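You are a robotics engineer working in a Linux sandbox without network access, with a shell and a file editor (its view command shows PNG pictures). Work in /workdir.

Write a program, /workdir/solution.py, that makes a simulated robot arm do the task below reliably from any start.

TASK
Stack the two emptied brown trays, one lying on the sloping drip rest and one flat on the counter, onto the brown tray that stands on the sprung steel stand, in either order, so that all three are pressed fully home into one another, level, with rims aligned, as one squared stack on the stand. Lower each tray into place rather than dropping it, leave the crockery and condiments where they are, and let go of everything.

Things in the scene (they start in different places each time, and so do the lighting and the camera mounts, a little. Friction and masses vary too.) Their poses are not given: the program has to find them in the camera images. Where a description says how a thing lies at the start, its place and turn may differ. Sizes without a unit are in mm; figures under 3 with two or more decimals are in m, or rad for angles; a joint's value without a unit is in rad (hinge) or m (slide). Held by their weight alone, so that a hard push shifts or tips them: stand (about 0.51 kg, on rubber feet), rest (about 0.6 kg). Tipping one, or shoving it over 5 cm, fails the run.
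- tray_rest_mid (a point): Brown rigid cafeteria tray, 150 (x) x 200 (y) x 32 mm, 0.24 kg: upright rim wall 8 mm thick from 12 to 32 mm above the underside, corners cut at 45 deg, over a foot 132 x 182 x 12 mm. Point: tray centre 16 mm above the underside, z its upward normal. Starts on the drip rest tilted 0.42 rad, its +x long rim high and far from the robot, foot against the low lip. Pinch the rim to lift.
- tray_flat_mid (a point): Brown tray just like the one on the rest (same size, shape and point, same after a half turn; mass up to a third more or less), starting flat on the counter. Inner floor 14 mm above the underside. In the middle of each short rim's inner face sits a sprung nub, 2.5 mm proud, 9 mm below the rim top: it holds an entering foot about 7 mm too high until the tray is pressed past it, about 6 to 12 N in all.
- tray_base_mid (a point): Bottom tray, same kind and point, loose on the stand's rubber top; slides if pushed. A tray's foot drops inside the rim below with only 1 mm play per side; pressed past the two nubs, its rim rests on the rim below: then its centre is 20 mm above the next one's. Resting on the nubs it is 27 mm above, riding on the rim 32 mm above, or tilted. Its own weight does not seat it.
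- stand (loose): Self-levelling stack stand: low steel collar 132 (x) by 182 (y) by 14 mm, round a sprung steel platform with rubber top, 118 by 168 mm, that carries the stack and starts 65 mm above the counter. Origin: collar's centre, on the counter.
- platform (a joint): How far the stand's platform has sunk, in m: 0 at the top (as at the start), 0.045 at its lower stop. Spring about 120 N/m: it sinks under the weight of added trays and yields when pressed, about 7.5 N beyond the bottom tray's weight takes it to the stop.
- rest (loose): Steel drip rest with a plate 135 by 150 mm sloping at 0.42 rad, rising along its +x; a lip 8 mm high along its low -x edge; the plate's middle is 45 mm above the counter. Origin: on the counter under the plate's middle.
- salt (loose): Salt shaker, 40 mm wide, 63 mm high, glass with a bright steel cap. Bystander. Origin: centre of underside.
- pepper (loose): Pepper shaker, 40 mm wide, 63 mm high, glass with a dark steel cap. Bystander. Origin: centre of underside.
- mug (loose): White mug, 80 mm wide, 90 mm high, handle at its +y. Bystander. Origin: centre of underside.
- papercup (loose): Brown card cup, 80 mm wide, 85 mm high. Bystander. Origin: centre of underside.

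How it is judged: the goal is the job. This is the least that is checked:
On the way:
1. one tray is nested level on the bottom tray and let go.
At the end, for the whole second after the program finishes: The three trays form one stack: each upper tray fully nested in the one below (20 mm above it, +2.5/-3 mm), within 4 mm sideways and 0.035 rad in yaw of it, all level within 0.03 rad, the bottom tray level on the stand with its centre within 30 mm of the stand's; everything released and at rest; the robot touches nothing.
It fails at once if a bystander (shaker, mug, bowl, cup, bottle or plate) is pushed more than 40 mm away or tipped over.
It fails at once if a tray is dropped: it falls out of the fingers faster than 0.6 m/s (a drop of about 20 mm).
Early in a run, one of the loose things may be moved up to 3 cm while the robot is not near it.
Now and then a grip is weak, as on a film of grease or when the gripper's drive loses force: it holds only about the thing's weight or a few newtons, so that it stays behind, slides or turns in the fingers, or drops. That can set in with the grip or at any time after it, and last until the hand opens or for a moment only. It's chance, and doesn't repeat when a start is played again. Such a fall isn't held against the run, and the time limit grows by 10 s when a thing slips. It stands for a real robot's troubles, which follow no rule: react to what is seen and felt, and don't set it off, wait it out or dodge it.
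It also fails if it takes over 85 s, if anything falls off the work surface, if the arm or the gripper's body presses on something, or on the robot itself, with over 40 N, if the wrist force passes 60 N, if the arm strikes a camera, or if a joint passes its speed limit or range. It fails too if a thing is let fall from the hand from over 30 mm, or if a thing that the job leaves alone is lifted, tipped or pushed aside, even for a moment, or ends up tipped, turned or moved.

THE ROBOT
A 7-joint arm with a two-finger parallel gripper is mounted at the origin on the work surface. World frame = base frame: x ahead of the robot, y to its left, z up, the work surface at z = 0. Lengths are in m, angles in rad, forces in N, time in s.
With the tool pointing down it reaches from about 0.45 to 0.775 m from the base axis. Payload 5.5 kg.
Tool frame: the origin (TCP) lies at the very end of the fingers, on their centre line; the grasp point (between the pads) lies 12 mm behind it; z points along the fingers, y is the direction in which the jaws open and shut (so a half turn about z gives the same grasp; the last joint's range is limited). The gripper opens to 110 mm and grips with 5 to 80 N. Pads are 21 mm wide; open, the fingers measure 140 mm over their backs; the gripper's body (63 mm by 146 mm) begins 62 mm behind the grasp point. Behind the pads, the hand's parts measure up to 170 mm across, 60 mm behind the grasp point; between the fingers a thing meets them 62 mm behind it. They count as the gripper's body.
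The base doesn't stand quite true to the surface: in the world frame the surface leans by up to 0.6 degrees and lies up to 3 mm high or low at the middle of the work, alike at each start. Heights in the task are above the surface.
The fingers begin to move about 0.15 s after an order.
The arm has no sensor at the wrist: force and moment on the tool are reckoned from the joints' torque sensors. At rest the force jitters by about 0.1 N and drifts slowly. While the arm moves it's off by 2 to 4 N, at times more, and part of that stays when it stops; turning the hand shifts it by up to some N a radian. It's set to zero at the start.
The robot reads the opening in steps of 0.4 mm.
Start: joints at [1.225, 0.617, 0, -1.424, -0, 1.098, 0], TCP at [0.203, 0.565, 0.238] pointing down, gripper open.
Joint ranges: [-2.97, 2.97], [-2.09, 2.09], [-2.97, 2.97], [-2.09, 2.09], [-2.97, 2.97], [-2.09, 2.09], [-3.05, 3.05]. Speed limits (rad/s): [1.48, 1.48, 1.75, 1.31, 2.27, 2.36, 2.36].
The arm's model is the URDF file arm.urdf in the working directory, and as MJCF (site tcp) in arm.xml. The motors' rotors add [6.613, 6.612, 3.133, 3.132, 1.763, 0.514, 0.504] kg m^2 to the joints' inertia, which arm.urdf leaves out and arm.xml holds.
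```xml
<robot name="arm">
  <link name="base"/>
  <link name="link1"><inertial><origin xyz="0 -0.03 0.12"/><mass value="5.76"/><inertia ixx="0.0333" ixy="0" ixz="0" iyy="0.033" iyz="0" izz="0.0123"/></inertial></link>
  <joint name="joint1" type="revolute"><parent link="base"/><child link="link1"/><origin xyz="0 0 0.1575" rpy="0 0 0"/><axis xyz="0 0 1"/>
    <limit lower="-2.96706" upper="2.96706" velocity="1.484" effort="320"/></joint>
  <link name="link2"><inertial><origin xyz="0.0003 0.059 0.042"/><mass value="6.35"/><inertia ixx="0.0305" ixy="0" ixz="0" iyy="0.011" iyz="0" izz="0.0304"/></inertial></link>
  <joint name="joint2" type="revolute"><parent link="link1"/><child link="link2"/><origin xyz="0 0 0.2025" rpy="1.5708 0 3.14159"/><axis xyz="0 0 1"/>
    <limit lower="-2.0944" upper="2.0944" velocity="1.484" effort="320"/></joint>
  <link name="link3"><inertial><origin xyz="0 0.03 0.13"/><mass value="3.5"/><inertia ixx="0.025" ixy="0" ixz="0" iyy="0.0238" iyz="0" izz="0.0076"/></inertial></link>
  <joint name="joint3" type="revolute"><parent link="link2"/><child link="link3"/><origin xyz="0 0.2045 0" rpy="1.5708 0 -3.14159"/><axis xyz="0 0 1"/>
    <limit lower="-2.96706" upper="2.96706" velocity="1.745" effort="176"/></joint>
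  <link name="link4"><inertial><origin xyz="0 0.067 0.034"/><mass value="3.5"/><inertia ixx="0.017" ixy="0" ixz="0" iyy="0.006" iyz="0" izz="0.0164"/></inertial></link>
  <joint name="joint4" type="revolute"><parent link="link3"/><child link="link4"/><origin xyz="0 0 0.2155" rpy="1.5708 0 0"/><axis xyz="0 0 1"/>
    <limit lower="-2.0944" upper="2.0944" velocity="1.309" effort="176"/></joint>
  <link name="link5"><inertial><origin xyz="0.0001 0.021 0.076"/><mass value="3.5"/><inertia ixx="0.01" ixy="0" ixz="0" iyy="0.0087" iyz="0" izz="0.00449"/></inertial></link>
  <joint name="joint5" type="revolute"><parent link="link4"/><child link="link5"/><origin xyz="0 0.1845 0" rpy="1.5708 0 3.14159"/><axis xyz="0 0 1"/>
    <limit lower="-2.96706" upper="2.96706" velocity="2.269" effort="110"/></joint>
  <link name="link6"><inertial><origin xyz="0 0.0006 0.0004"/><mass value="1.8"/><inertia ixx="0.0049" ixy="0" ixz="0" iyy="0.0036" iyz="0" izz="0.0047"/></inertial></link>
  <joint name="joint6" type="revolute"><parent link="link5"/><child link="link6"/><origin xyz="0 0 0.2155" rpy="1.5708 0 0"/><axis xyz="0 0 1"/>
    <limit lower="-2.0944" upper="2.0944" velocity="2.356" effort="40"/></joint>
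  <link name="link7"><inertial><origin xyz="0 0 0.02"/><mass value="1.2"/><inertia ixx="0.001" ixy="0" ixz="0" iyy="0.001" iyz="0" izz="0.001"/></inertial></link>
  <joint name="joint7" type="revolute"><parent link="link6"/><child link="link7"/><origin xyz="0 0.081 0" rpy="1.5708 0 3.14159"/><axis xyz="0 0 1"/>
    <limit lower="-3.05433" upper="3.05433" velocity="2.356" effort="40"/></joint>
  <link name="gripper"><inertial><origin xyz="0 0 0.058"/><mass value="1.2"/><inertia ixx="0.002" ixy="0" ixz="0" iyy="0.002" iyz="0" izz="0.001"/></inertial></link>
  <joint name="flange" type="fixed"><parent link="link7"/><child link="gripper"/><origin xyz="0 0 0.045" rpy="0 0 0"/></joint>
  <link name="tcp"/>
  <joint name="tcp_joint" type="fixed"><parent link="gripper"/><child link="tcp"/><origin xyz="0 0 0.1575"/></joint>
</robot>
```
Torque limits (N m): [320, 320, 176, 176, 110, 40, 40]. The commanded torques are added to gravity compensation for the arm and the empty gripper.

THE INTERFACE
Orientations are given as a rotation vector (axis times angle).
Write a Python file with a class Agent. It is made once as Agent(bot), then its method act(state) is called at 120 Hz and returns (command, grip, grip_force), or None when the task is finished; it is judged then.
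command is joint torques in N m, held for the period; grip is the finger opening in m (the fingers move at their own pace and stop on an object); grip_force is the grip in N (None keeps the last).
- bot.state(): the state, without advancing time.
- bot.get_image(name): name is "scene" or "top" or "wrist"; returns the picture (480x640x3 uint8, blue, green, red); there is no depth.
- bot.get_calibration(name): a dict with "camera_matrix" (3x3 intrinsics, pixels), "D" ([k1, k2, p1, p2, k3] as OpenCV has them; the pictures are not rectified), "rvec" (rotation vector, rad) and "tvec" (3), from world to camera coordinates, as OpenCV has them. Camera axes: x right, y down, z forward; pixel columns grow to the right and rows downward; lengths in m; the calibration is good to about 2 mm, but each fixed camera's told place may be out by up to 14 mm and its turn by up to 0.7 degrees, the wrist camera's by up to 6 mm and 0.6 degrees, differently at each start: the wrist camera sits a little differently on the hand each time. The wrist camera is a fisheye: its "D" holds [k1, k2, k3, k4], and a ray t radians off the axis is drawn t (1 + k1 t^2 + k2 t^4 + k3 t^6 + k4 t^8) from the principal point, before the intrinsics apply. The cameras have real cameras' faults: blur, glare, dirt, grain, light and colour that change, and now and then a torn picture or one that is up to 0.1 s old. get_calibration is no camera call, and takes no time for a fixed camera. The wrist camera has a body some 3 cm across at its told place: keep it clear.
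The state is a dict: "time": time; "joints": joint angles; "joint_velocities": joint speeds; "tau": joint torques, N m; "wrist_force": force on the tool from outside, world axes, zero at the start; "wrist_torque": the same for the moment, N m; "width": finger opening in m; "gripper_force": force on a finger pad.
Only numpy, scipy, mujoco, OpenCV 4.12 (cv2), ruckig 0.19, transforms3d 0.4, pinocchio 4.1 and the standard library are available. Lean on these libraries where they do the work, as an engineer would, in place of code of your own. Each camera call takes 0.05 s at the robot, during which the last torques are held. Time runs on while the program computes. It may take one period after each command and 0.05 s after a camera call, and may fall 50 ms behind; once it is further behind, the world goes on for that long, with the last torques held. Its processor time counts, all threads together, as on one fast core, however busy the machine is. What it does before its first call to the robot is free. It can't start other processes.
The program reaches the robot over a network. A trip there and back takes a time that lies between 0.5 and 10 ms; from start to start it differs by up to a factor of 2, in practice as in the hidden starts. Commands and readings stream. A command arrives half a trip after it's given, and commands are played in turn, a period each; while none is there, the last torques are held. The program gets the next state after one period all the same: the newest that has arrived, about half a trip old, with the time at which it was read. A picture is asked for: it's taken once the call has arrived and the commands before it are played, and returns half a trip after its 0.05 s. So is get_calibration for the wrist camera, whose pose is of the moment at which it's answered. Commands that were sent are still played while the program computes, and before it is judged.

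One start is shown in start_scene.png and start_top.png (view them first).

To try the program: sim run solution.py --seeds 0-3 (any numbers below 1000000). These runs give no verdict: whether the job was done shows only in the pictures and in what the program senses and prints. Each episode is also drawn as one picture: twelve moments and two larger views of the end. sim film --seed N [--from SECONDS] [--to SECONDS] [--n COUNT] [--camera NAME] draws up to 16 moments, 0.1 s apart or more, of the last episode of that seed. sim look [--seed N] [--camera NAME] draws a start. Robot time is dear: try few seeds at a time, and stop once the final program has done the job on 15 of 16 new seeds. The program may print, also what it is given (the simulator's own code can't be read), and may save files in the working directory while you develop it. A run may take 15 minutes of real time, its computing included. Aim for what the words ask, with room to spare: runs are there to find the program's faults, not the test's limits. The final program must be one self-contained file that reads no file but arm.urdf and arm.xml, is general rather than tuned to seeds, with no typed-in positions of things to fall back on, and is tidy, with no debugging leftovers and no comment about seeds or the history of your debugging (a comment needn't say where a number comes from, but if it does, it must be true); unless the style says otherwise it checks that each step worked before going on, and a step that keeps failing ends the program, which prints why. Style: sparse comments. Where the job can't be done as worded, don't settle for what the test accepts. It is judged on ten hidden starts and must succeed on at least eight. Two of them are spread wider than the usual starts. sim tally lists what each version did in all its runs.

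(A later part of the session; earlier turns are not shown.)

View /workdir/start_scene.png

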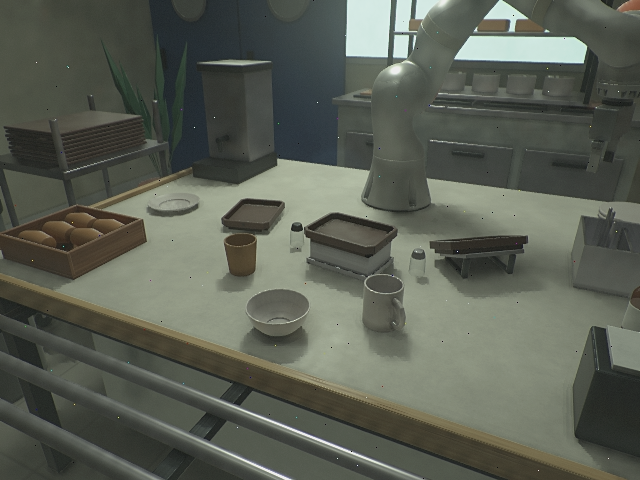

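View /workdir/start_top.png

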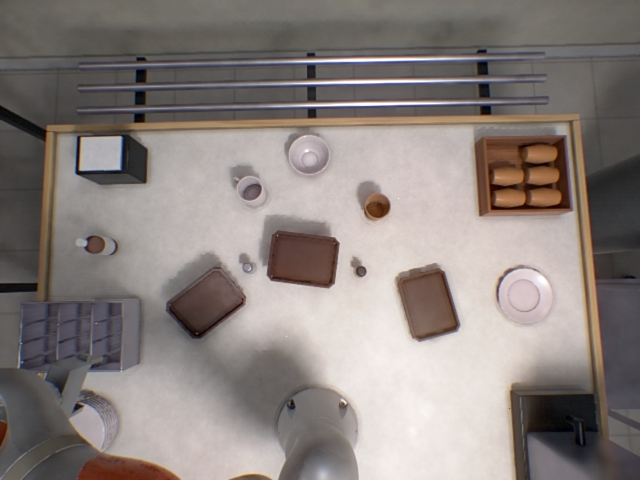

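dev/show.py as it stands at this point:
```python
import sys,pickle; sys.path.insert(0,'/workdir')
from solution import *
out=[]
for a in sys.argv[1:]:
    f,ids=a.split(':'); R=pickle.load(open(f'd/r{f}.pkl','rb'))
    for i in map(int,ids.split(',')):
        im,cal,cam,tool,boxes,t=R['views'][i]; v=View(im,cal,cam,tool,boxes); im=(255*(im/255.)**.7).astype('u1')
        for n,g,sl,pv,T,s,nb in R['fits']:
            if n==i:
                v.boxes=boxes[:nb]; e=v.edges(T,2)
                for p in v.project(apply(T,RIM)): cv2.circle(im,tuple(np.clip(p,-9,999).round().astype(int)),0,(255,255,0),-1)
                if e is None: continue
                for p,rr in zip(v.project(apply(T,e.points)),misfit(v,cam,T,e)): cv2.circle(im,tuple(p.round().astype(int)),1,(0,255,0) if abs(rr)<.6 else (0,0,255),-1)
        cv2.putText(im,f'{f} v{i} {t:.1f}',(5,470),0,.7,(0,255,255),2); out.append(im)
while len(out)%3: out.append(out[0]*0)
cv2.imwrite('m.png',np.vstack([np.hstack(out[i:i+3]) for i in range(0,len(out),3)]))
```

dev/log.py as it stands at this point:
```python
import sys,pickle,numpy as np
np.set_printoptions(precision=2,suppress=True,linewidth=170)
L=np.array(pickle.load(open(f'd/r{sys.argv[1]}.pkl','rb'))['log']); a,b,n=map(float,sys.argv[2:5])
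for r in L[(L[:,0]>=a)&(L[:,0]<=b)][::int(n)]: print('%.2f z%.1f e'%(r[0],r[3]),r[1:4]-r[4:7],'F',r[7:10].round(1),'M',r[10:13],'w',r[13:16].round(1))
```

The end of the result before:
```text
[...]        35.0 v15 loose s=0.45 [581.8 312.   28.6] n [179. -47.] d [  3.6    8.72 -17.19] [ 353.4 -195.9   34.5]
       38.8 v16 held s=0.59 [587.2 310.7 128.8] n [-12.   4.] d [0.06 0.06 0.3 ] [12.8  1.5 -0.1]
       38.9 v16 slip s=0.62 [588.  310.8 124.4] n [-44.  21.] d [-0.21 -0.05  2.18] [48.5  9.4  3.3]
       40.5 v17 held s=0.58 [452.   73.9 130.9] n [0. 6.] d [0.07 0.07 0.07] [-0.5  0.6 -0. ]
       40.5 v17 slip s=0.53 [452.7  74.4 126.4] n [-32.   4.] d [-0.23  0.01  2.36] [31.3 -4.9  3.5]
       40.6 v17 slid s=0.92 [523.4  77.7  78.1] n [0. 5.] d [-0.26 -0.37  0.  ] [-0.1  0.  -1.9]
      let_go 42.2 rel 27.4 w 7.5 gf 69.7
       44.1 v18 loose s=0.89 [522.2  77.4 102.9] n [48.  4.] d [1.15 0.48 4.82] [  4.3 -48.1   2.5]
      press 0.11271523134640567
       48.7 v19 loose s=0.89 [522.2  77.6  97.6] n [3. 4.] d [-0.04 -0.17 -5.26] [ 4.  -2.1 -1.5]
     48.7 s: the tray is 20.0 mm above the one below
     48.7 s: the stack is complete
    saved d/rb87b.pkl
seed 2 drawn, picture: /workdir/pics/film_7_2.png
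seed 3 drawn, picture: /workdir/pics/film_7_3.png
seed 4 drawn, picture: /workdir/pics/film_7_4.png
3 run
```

```bash
cd /workdir; python3 dev/show.py b87b:1,2,15,11,16,17 da8d:9 f878:12,9; python3 dev/log.py f878 19.9 20.9 3;  python3 dev/log.py b87b 41.2 43 6; python3 - <<'E'
import pickle,cv2,numpy as np
R=pickle.load(open('d/rb87b.pkl','rb'))
f=lambda i:cv2.resize((255*(R['views'][i][0][:400,:480]/255.)**.6).astype('u1'),None,fx=2,fy=2,interpolation=cv2.INTER_CUBIC)
cv2.imwrite('m0.png',np.vstack([np.hstack([f(2),f(15)]),np.hstack([f(11),f(16)])]))
E
```

View /workdir/m.png

View /workdir/m0.png

```text
19.90 z18.5 e [0.02 0.02 0.02] F [0.9 0.2 0.2] M [ 0.01 -0.07  0.03] w [33.9  0.  34. ]
19.93 z18.5 e [0.04 0.03 0.06] F [0.8 0.4 0.3] M [ 0.   -0.06  0.02] w [33.9  0.   0. ]
19.95 z18.5 e [ 0.03 -0.01  0.02] F [0.7 0.5 0.1] M [ 0.03 -0.06 -0.  ] w [33.9  0.   0. ]
19.98 z18.4 e [-0.02  0.01 -0.03] F [0.9 0.8 0.3] M [ 0.04 -0.05  0.01] w [33.9  0.   0. ]
20.00 z18.5 e [0.03 0.01 0.01] F [0.6 0.5 0.2] M [ 0.   -0.03  0.01] w [33.9  0.   0. ]
20.02 z18.4 e [0.02 0.03 0.01] F [0.6 0.6 0.4] M [ 0.01 -0.04  0.  ] w [33.9  0.   0. ]
20.05 z18.4 e [ 0.    0.05 -0.01] F [0.7 0.5 0.4] M [ 0.02 -0.04  0.  ] w [33.9  0.   0. ]
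20.07 z18.4 e [ 0.01 -0.01 -0.02] F [0.5 0.7 0.1] M [ 0.02 -0.04  0.01] w [33.5  0.   0. ]
20.10 z18.4 e [ 0.01  0.01 -0.  ] F [0.6 0.4 0.1] M [ 0.02 -0.05  0.  ] w [29.2  0.   0. ]
20.12 z18.4 e [-0.01  0.01 -0.01] F [0.6 0.4 0.1] M [ 0.01 -0.03 -0.01] w [22.5  0.   0. ]
20.15 z18.4 e [ 0. -0. -0.] F [ 0.5  0.2 -0. ] M [ 0.01 -0.03 -0.  ] w [14.2  0.   0. ]
20.18 z18.5 e [0.01 0.02 0.01] F [0.5 0.3 0.1] M [-0.   -0.04  0.01] w [8.3 0.  0. ]
20.20 z18.4 e [0.02 0.   0.  ] F [0.5 0.3 0.5] M [-0.03 -0.06  0.02] w [ 7.5 70.   0. ]
20.23 z18.4 e [0.02 0.02 0.01] F [-0.   0.3  0.9] M [-0.    0.    0.02] w [ 7.5 70.   0. ]
20.25 z18.4 e [ 0.01 -0.    0.  ] F [ 0.1 -0.1  0.1] M [-0.03 -0.05  0.02] w [ 7.5 70.   0. ]
20.27 z18.4 e [0.04 0.01 0.01] F [ 0.   0.2 -0.1] M [-0.01 -0.03  0.01] w [ 7.5 70.   0. ]
20.30 z18.4 e [ 0.   -0.   -0.01] F [-0.1  0.3  0.3] M [ 0.01 -0.04 -0.01] w [ 7.5 70.   0. ]
20.32 z18.4 e [ 0.03 -0.04 -0.01] F [0.  0.3 0.2] M [ 0.   -0.04  0.02] w [ 7.5 70.   0. ]
20.35 z18.4 e [ 0.01 -0.01 -0.02] F [ 0.   0.2 -1.8] M [-0.04 -0.08 -0.02] w [ 7.5 70.   0. ]
20.38 z18.5 e [-0.01  0.   -0.07] F [-0.   0.2 -3. ] M [-0.02 -0.1   0.01] w [ 7.5 70.   0. ]
20.40 z18.9 e [-0.05 -0.04 -0.15] F [ 0.   0.1 -4.1] M [-0.01 -0.1   0.01] w [ 7.9 39.3  0. ]
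20.43 z19.6 e [-0.04 -0.04 -0.17] F [-0.7 -0.2 -5.6] M [ 0.01 -0.11 -0.02] w [ 7.9 16.6  0. ]
20.45 z20.8 e [-0.03  0.03 -0.18] F [-0.1 -0.1 -5.4] M [ 0.08 -0.11  0.01] w [ 7.9 10.4  0. ]
20.48 z22.6 e [-0.03  0.01 -0.14] F [ 0.5 -0.8 -5.7] M [ 0.04 -0.14  0.02] w [7.9 8.8 0. ]
20.50 z24.9 e [-0.04 -0.02 -0.11] F [ 0.2 -0.4 -4.7] M [ 0.04 -0.07  0.04] w [7.9 8.3 0. ]
20.52 z27.7 e [-0.03 -0.05 -0.04] F [-0.2 -2.  -4.5] M [-0.09 -0.09  0.01] w [7.9 8.2 0. ]
20.55 z31.0 e [ 0.01 -0.02  0.  ] F [ 0.8 -0.3 -4. ] M [ 0.02 -0.13  0.01] w [7.9 8.1 0. ]
20.57 z34.8 e [ 0.03 -0.    0.01] F [-0.  -0.9 -4.1] M [ 0.02 -0.07  0.03] w [7.1 0.1 0. ]
20.60 z39.0 e [0.06 0.02 0.12] F [-1.  -0.9 -2. ] M [0.   0.01 0.01] w [3.9 0.  0. ]
20.62 z42.8 e [ 0.14 -0.04  0.4 ] F [-0.7 -1.3  6.8] M [-0.03 -0.02  0.02] w [2.4 0.  0. ]
20.65 z44.2 e [ 0.16 -0.02  0.44] F [-0.1 -0.   6.3] M [ 0.07 -0.07 -0.01] w [1.6 0.  0. ]
20.68 z43.9 e [ 0.03 -0.01  0.03] F [-0.8 -0.2 -2.8] M [ 0.02  0.01 -0.01] w [0.8 0.  0. ]
20.70 z43.7 e [-0.05  0.03 -0.22] F [-0.6 -0.2 -1.6] M [ 0.03 -0.01 -0.  ] w [0.4 0.  0. ]
20.73 z43.7 e [-0.04  0.   -0.19] F [-0.8 -0.6 -1.5] M [-0.01  0.02  0.01] w [0.4 0.  0. ]
20.75 z43.8 e [-0.06 -0.01 -0.16] F [-0.8 -0.7 -1.4] M [-0.    0.01 -0.01] w [0.4 0.  0. ]
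20.77 z43.8 e [-0.04  0.03 -0.08] F [-0.8 -0.7 -1.5] M [ 0.    0.02 -0.01] w [0.4 0.  0. ]
20.80 z43.9 e [-0.04  0.02 -0.02] F [-0.7 -0.6 -1.8] M [ 0.03 -0.02 -0.  ] w [0.4 0.  0. ]
20.82 z43.9 e [-0.01  0.03  0.03] F [-0.8 -0.3 -2.1] M [ 0.06 -0.   -0.02] w [0.4 0.  0. ]
20.85 z43.9 e [-0.05  0.03  0.02] F [-0.7 -0.8 -2. ] M [ 0.03 -0.01 -0.01] w [0.4 0.  0. ]
41.20 z133.4 e [ 0.04  0.01 -0.  ] F [ 3.  -0.2 -3.2] M [-0.07 -0.53 -0.03] w [ 7.5 69.7  0. ]
41.25 z133.1 e [-0.    0.02  0.  ] F [ 3.2 -0.3 -3.1] M [-0.11 -0.61 -0.09] w [ 7.5 69.7  0. ]
41.30 z133.0 e [-0.03 -0.03  0.  ] F [ 2.4  0.3 -3.3] M [-0.02 -0.57 -0.1 ] w [ 7.5 69.7  0. ]
41.35 z133.0 e [-0.04  0.    0.  ] F [ 2.  0. -3.] M [-0.02 -0.53 -0.12] w [ 7.5 69.7  0. ]
41.40 z133.0 e [-0.03  0.01 -0.  ] F [ 2.1  0.  -2.9] M [-0.03 -0.55 -0.11] w [ 7.5 69.7  0. ]
41.45 z133.0 e [ 0.02 -0.02 -0.01] F [ 2.  -0.  -3.3] M [-0.05 -0.52 -0.08] w [ 7.5 69.7  0. ]
41.50 z133.0 e [0.05 0.   0.02] F [ 2.2 -0.  -3.1] M [-0.05 -0.54 -0.11] w [ 7.5 69.7  0. ]
41.55 z132.8 e [0.01 0.   0.01] F [ 2.2  0.1 -2.4] M [-0.04 -0.56 -0.12] w [ 7.5 69.7  0. ]
41.60 z132.2 e [-0.01 -0.01 -0.02] F [ 1.8 -0.6 -2.4] M [-0.14 -0.49 -0.09] w [ 7.5 69.7  0. ]
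41.65 z131.5 e [-0.   -0.02 -0.03] F [ 1.6 -0.8 -2.1] M [-0.13 -0.45 -0.06] w [ 7.5 69.7  0. ]
41.70 z130.8 e [ 0.01 -0.02 -0.01] F [ 1.3 -0.2 -2.6] M [-0.07 -0.39 -0.06] w [ 7.5 69.7  0. ]
41.75 z130.0 e [-0.02  0.03 -0.05] F [ 1.9 -0.  -2.1] M [-0.   -0.5  -0.08] w [ 7.5 69.7  0. ]
41.80 z129.3 e [-0.01 -0.01 -0.01] F [ 2.7 -0.5 -2.8] M [-0.11 -0.62 -0.12] w [ 7.5 69.7  0. ]
41.85 z128.5 e [ 0.01 -0.    0.01] F [ 1.8  0.1 -1.6] M [ 0.03 -0.48 -0.08] w [ 7.5 69.7  0. ]
41.90 z127.8 e [-0.01 -0.02  0.01] F [ 1.7 -1.  -1.1] M [-0.09 -0.41 -0.06] w [ 7.5 69.7  0. ]
41.95 z127.1 e [0.   0.   0.02] F [ 0.9  0.2 -1.2] M [ 0.09 -0.31 -0.06] w [ 7.5 69.7  0. ]
42.00 z126.3 e [-0.   -0.02  0.01] F [ 0.9  0.3 -1. ] M [ 0.11 -0.27 -0.05] w [ 7.5 69.7  0. ]
42.05 z125.6 e [-0.   -0.04  0.03] F [ 0.5 -0.5 -1. ] M [ 0.   -0.22  0.01] w [ 7.5 69.7  0. ]
42.10 z124.8 e [ 0.01 -0.06  0.05] F [1.1 0.1 0.4] M [ 0.15 -0.24 -0.05] w [ 7.5 69.7  0. ]
42.15 z124.1 e [ 0.02 -0.09  0.09] F [ 0.8 -1.3 -0. ] M [-0.07 -0.19  0.04] w [ 7.5 69.7  0. ]
42.20 z123.4 e [ 0.04 -0.15  0.11] F [ 2.5 -1.9  1.9] M [-0.15 -0.39 -0.  ] w [ 7.5 69.7  0. ]
42.25 z123.1 e [-0.01 -0.15  0.08] F [ 2.8 -0.3  3.4] M [ 0.05 -0.34 -0.06] w [ 7.5 69.7 34. ]
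42.30 z123.1 e [-0.05 -0.1   0.08] F [ 2.2 -1.2  0.9] M [-0.12 -0.38 -0.03] w [ 7.5 69.7 34. ]
42.35 z123.1 e [-0.06 -0.08  0.05] F [ 2.2 -1.   1.6] M [-0.09 -0.34 -0.03] w [ 7.5 69.7 34. ]
42.40 z123.1 e [-0.02 -0.08  0.05] F [ 2.2 -0.   2. ] M [ 0.1  -0.28 -0.12] w [ 7.9  0.  34. ]
42.45 z123.0 e [0.   0.08 0.04] F [2.2 0.  1.3] M [ 0.06 -0.29 -0.1 ] w [18.9  0.  34. ]
42.50 z123.1 e [0.02 0.18 0.05] F [ 2.4 -0.1  1.5] M [ 0.04 -0.34 -0.1 ] w [28.8  0.  34. ]
42.55 z123.0 e [-0.01  0.18  0.02] F [2.6 0.  1.4] M [ 0.07 -0.36 -0.13] w [32.3  0.  34. ]
42.60 z123.0 e [-0.02  0.11  0.01] F [ 2.4 -0.2  1.5] M [ 0.02 -0.36 -0.11] w [33.5  0.  34. ]
42.65 z123.0 e [-0.01  0.1   0.03] F [ 2.4 -0.7  1.5] M [-0.03 -0.32 -0.11] w [33.9  0.  34. ]
42.70 z123.0 e [-0.03  0.03 -0.  ] F [ 2.4 -0.3  1.7] M [ 0.04 -0.35 -0.1 ] w [33.9  0.  34. ]
42.75 z123.0 e [-0.    0.05  0.01] F [ 2.8 -0.3  1.1] M [ 0.02 -0.39 -0.13] w [33.9  0.  34. ]
42.80 z123.7 e [-0.03  0.02 -0.07] F [ 2.1 -0.2 -1.5] M [ 0.03 -0.3  -0.1 ] w [33.9  0.  34. ]
42.85 z126.8 e [-0.04  0.   -0.1 ] F [ 2.1  0.5 -3.1] M [ 0.11 -0.33 -0.13] w [33.9  0.  34. ]
42.90 z133.1 e [ 0.05 -0.    0.06] F [ 1.6  0.4 -1.6] M [ 0.06 -0.28 -0.1 ] w [33.9  0.  34. ]
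42.95 z140.6 e [0.08 0.   0.14] F [ 1.4 -0.8  0.5] M [-0.11 -0.23 -0.05] w [33.9  0.  34. ]
43.00 z147.4 e [ 0.09 -0.02  0.12] F [2.2 0.2 1.8] M [-0.01 -0.39 -0.14] w [33.9  0.  34. ]
```

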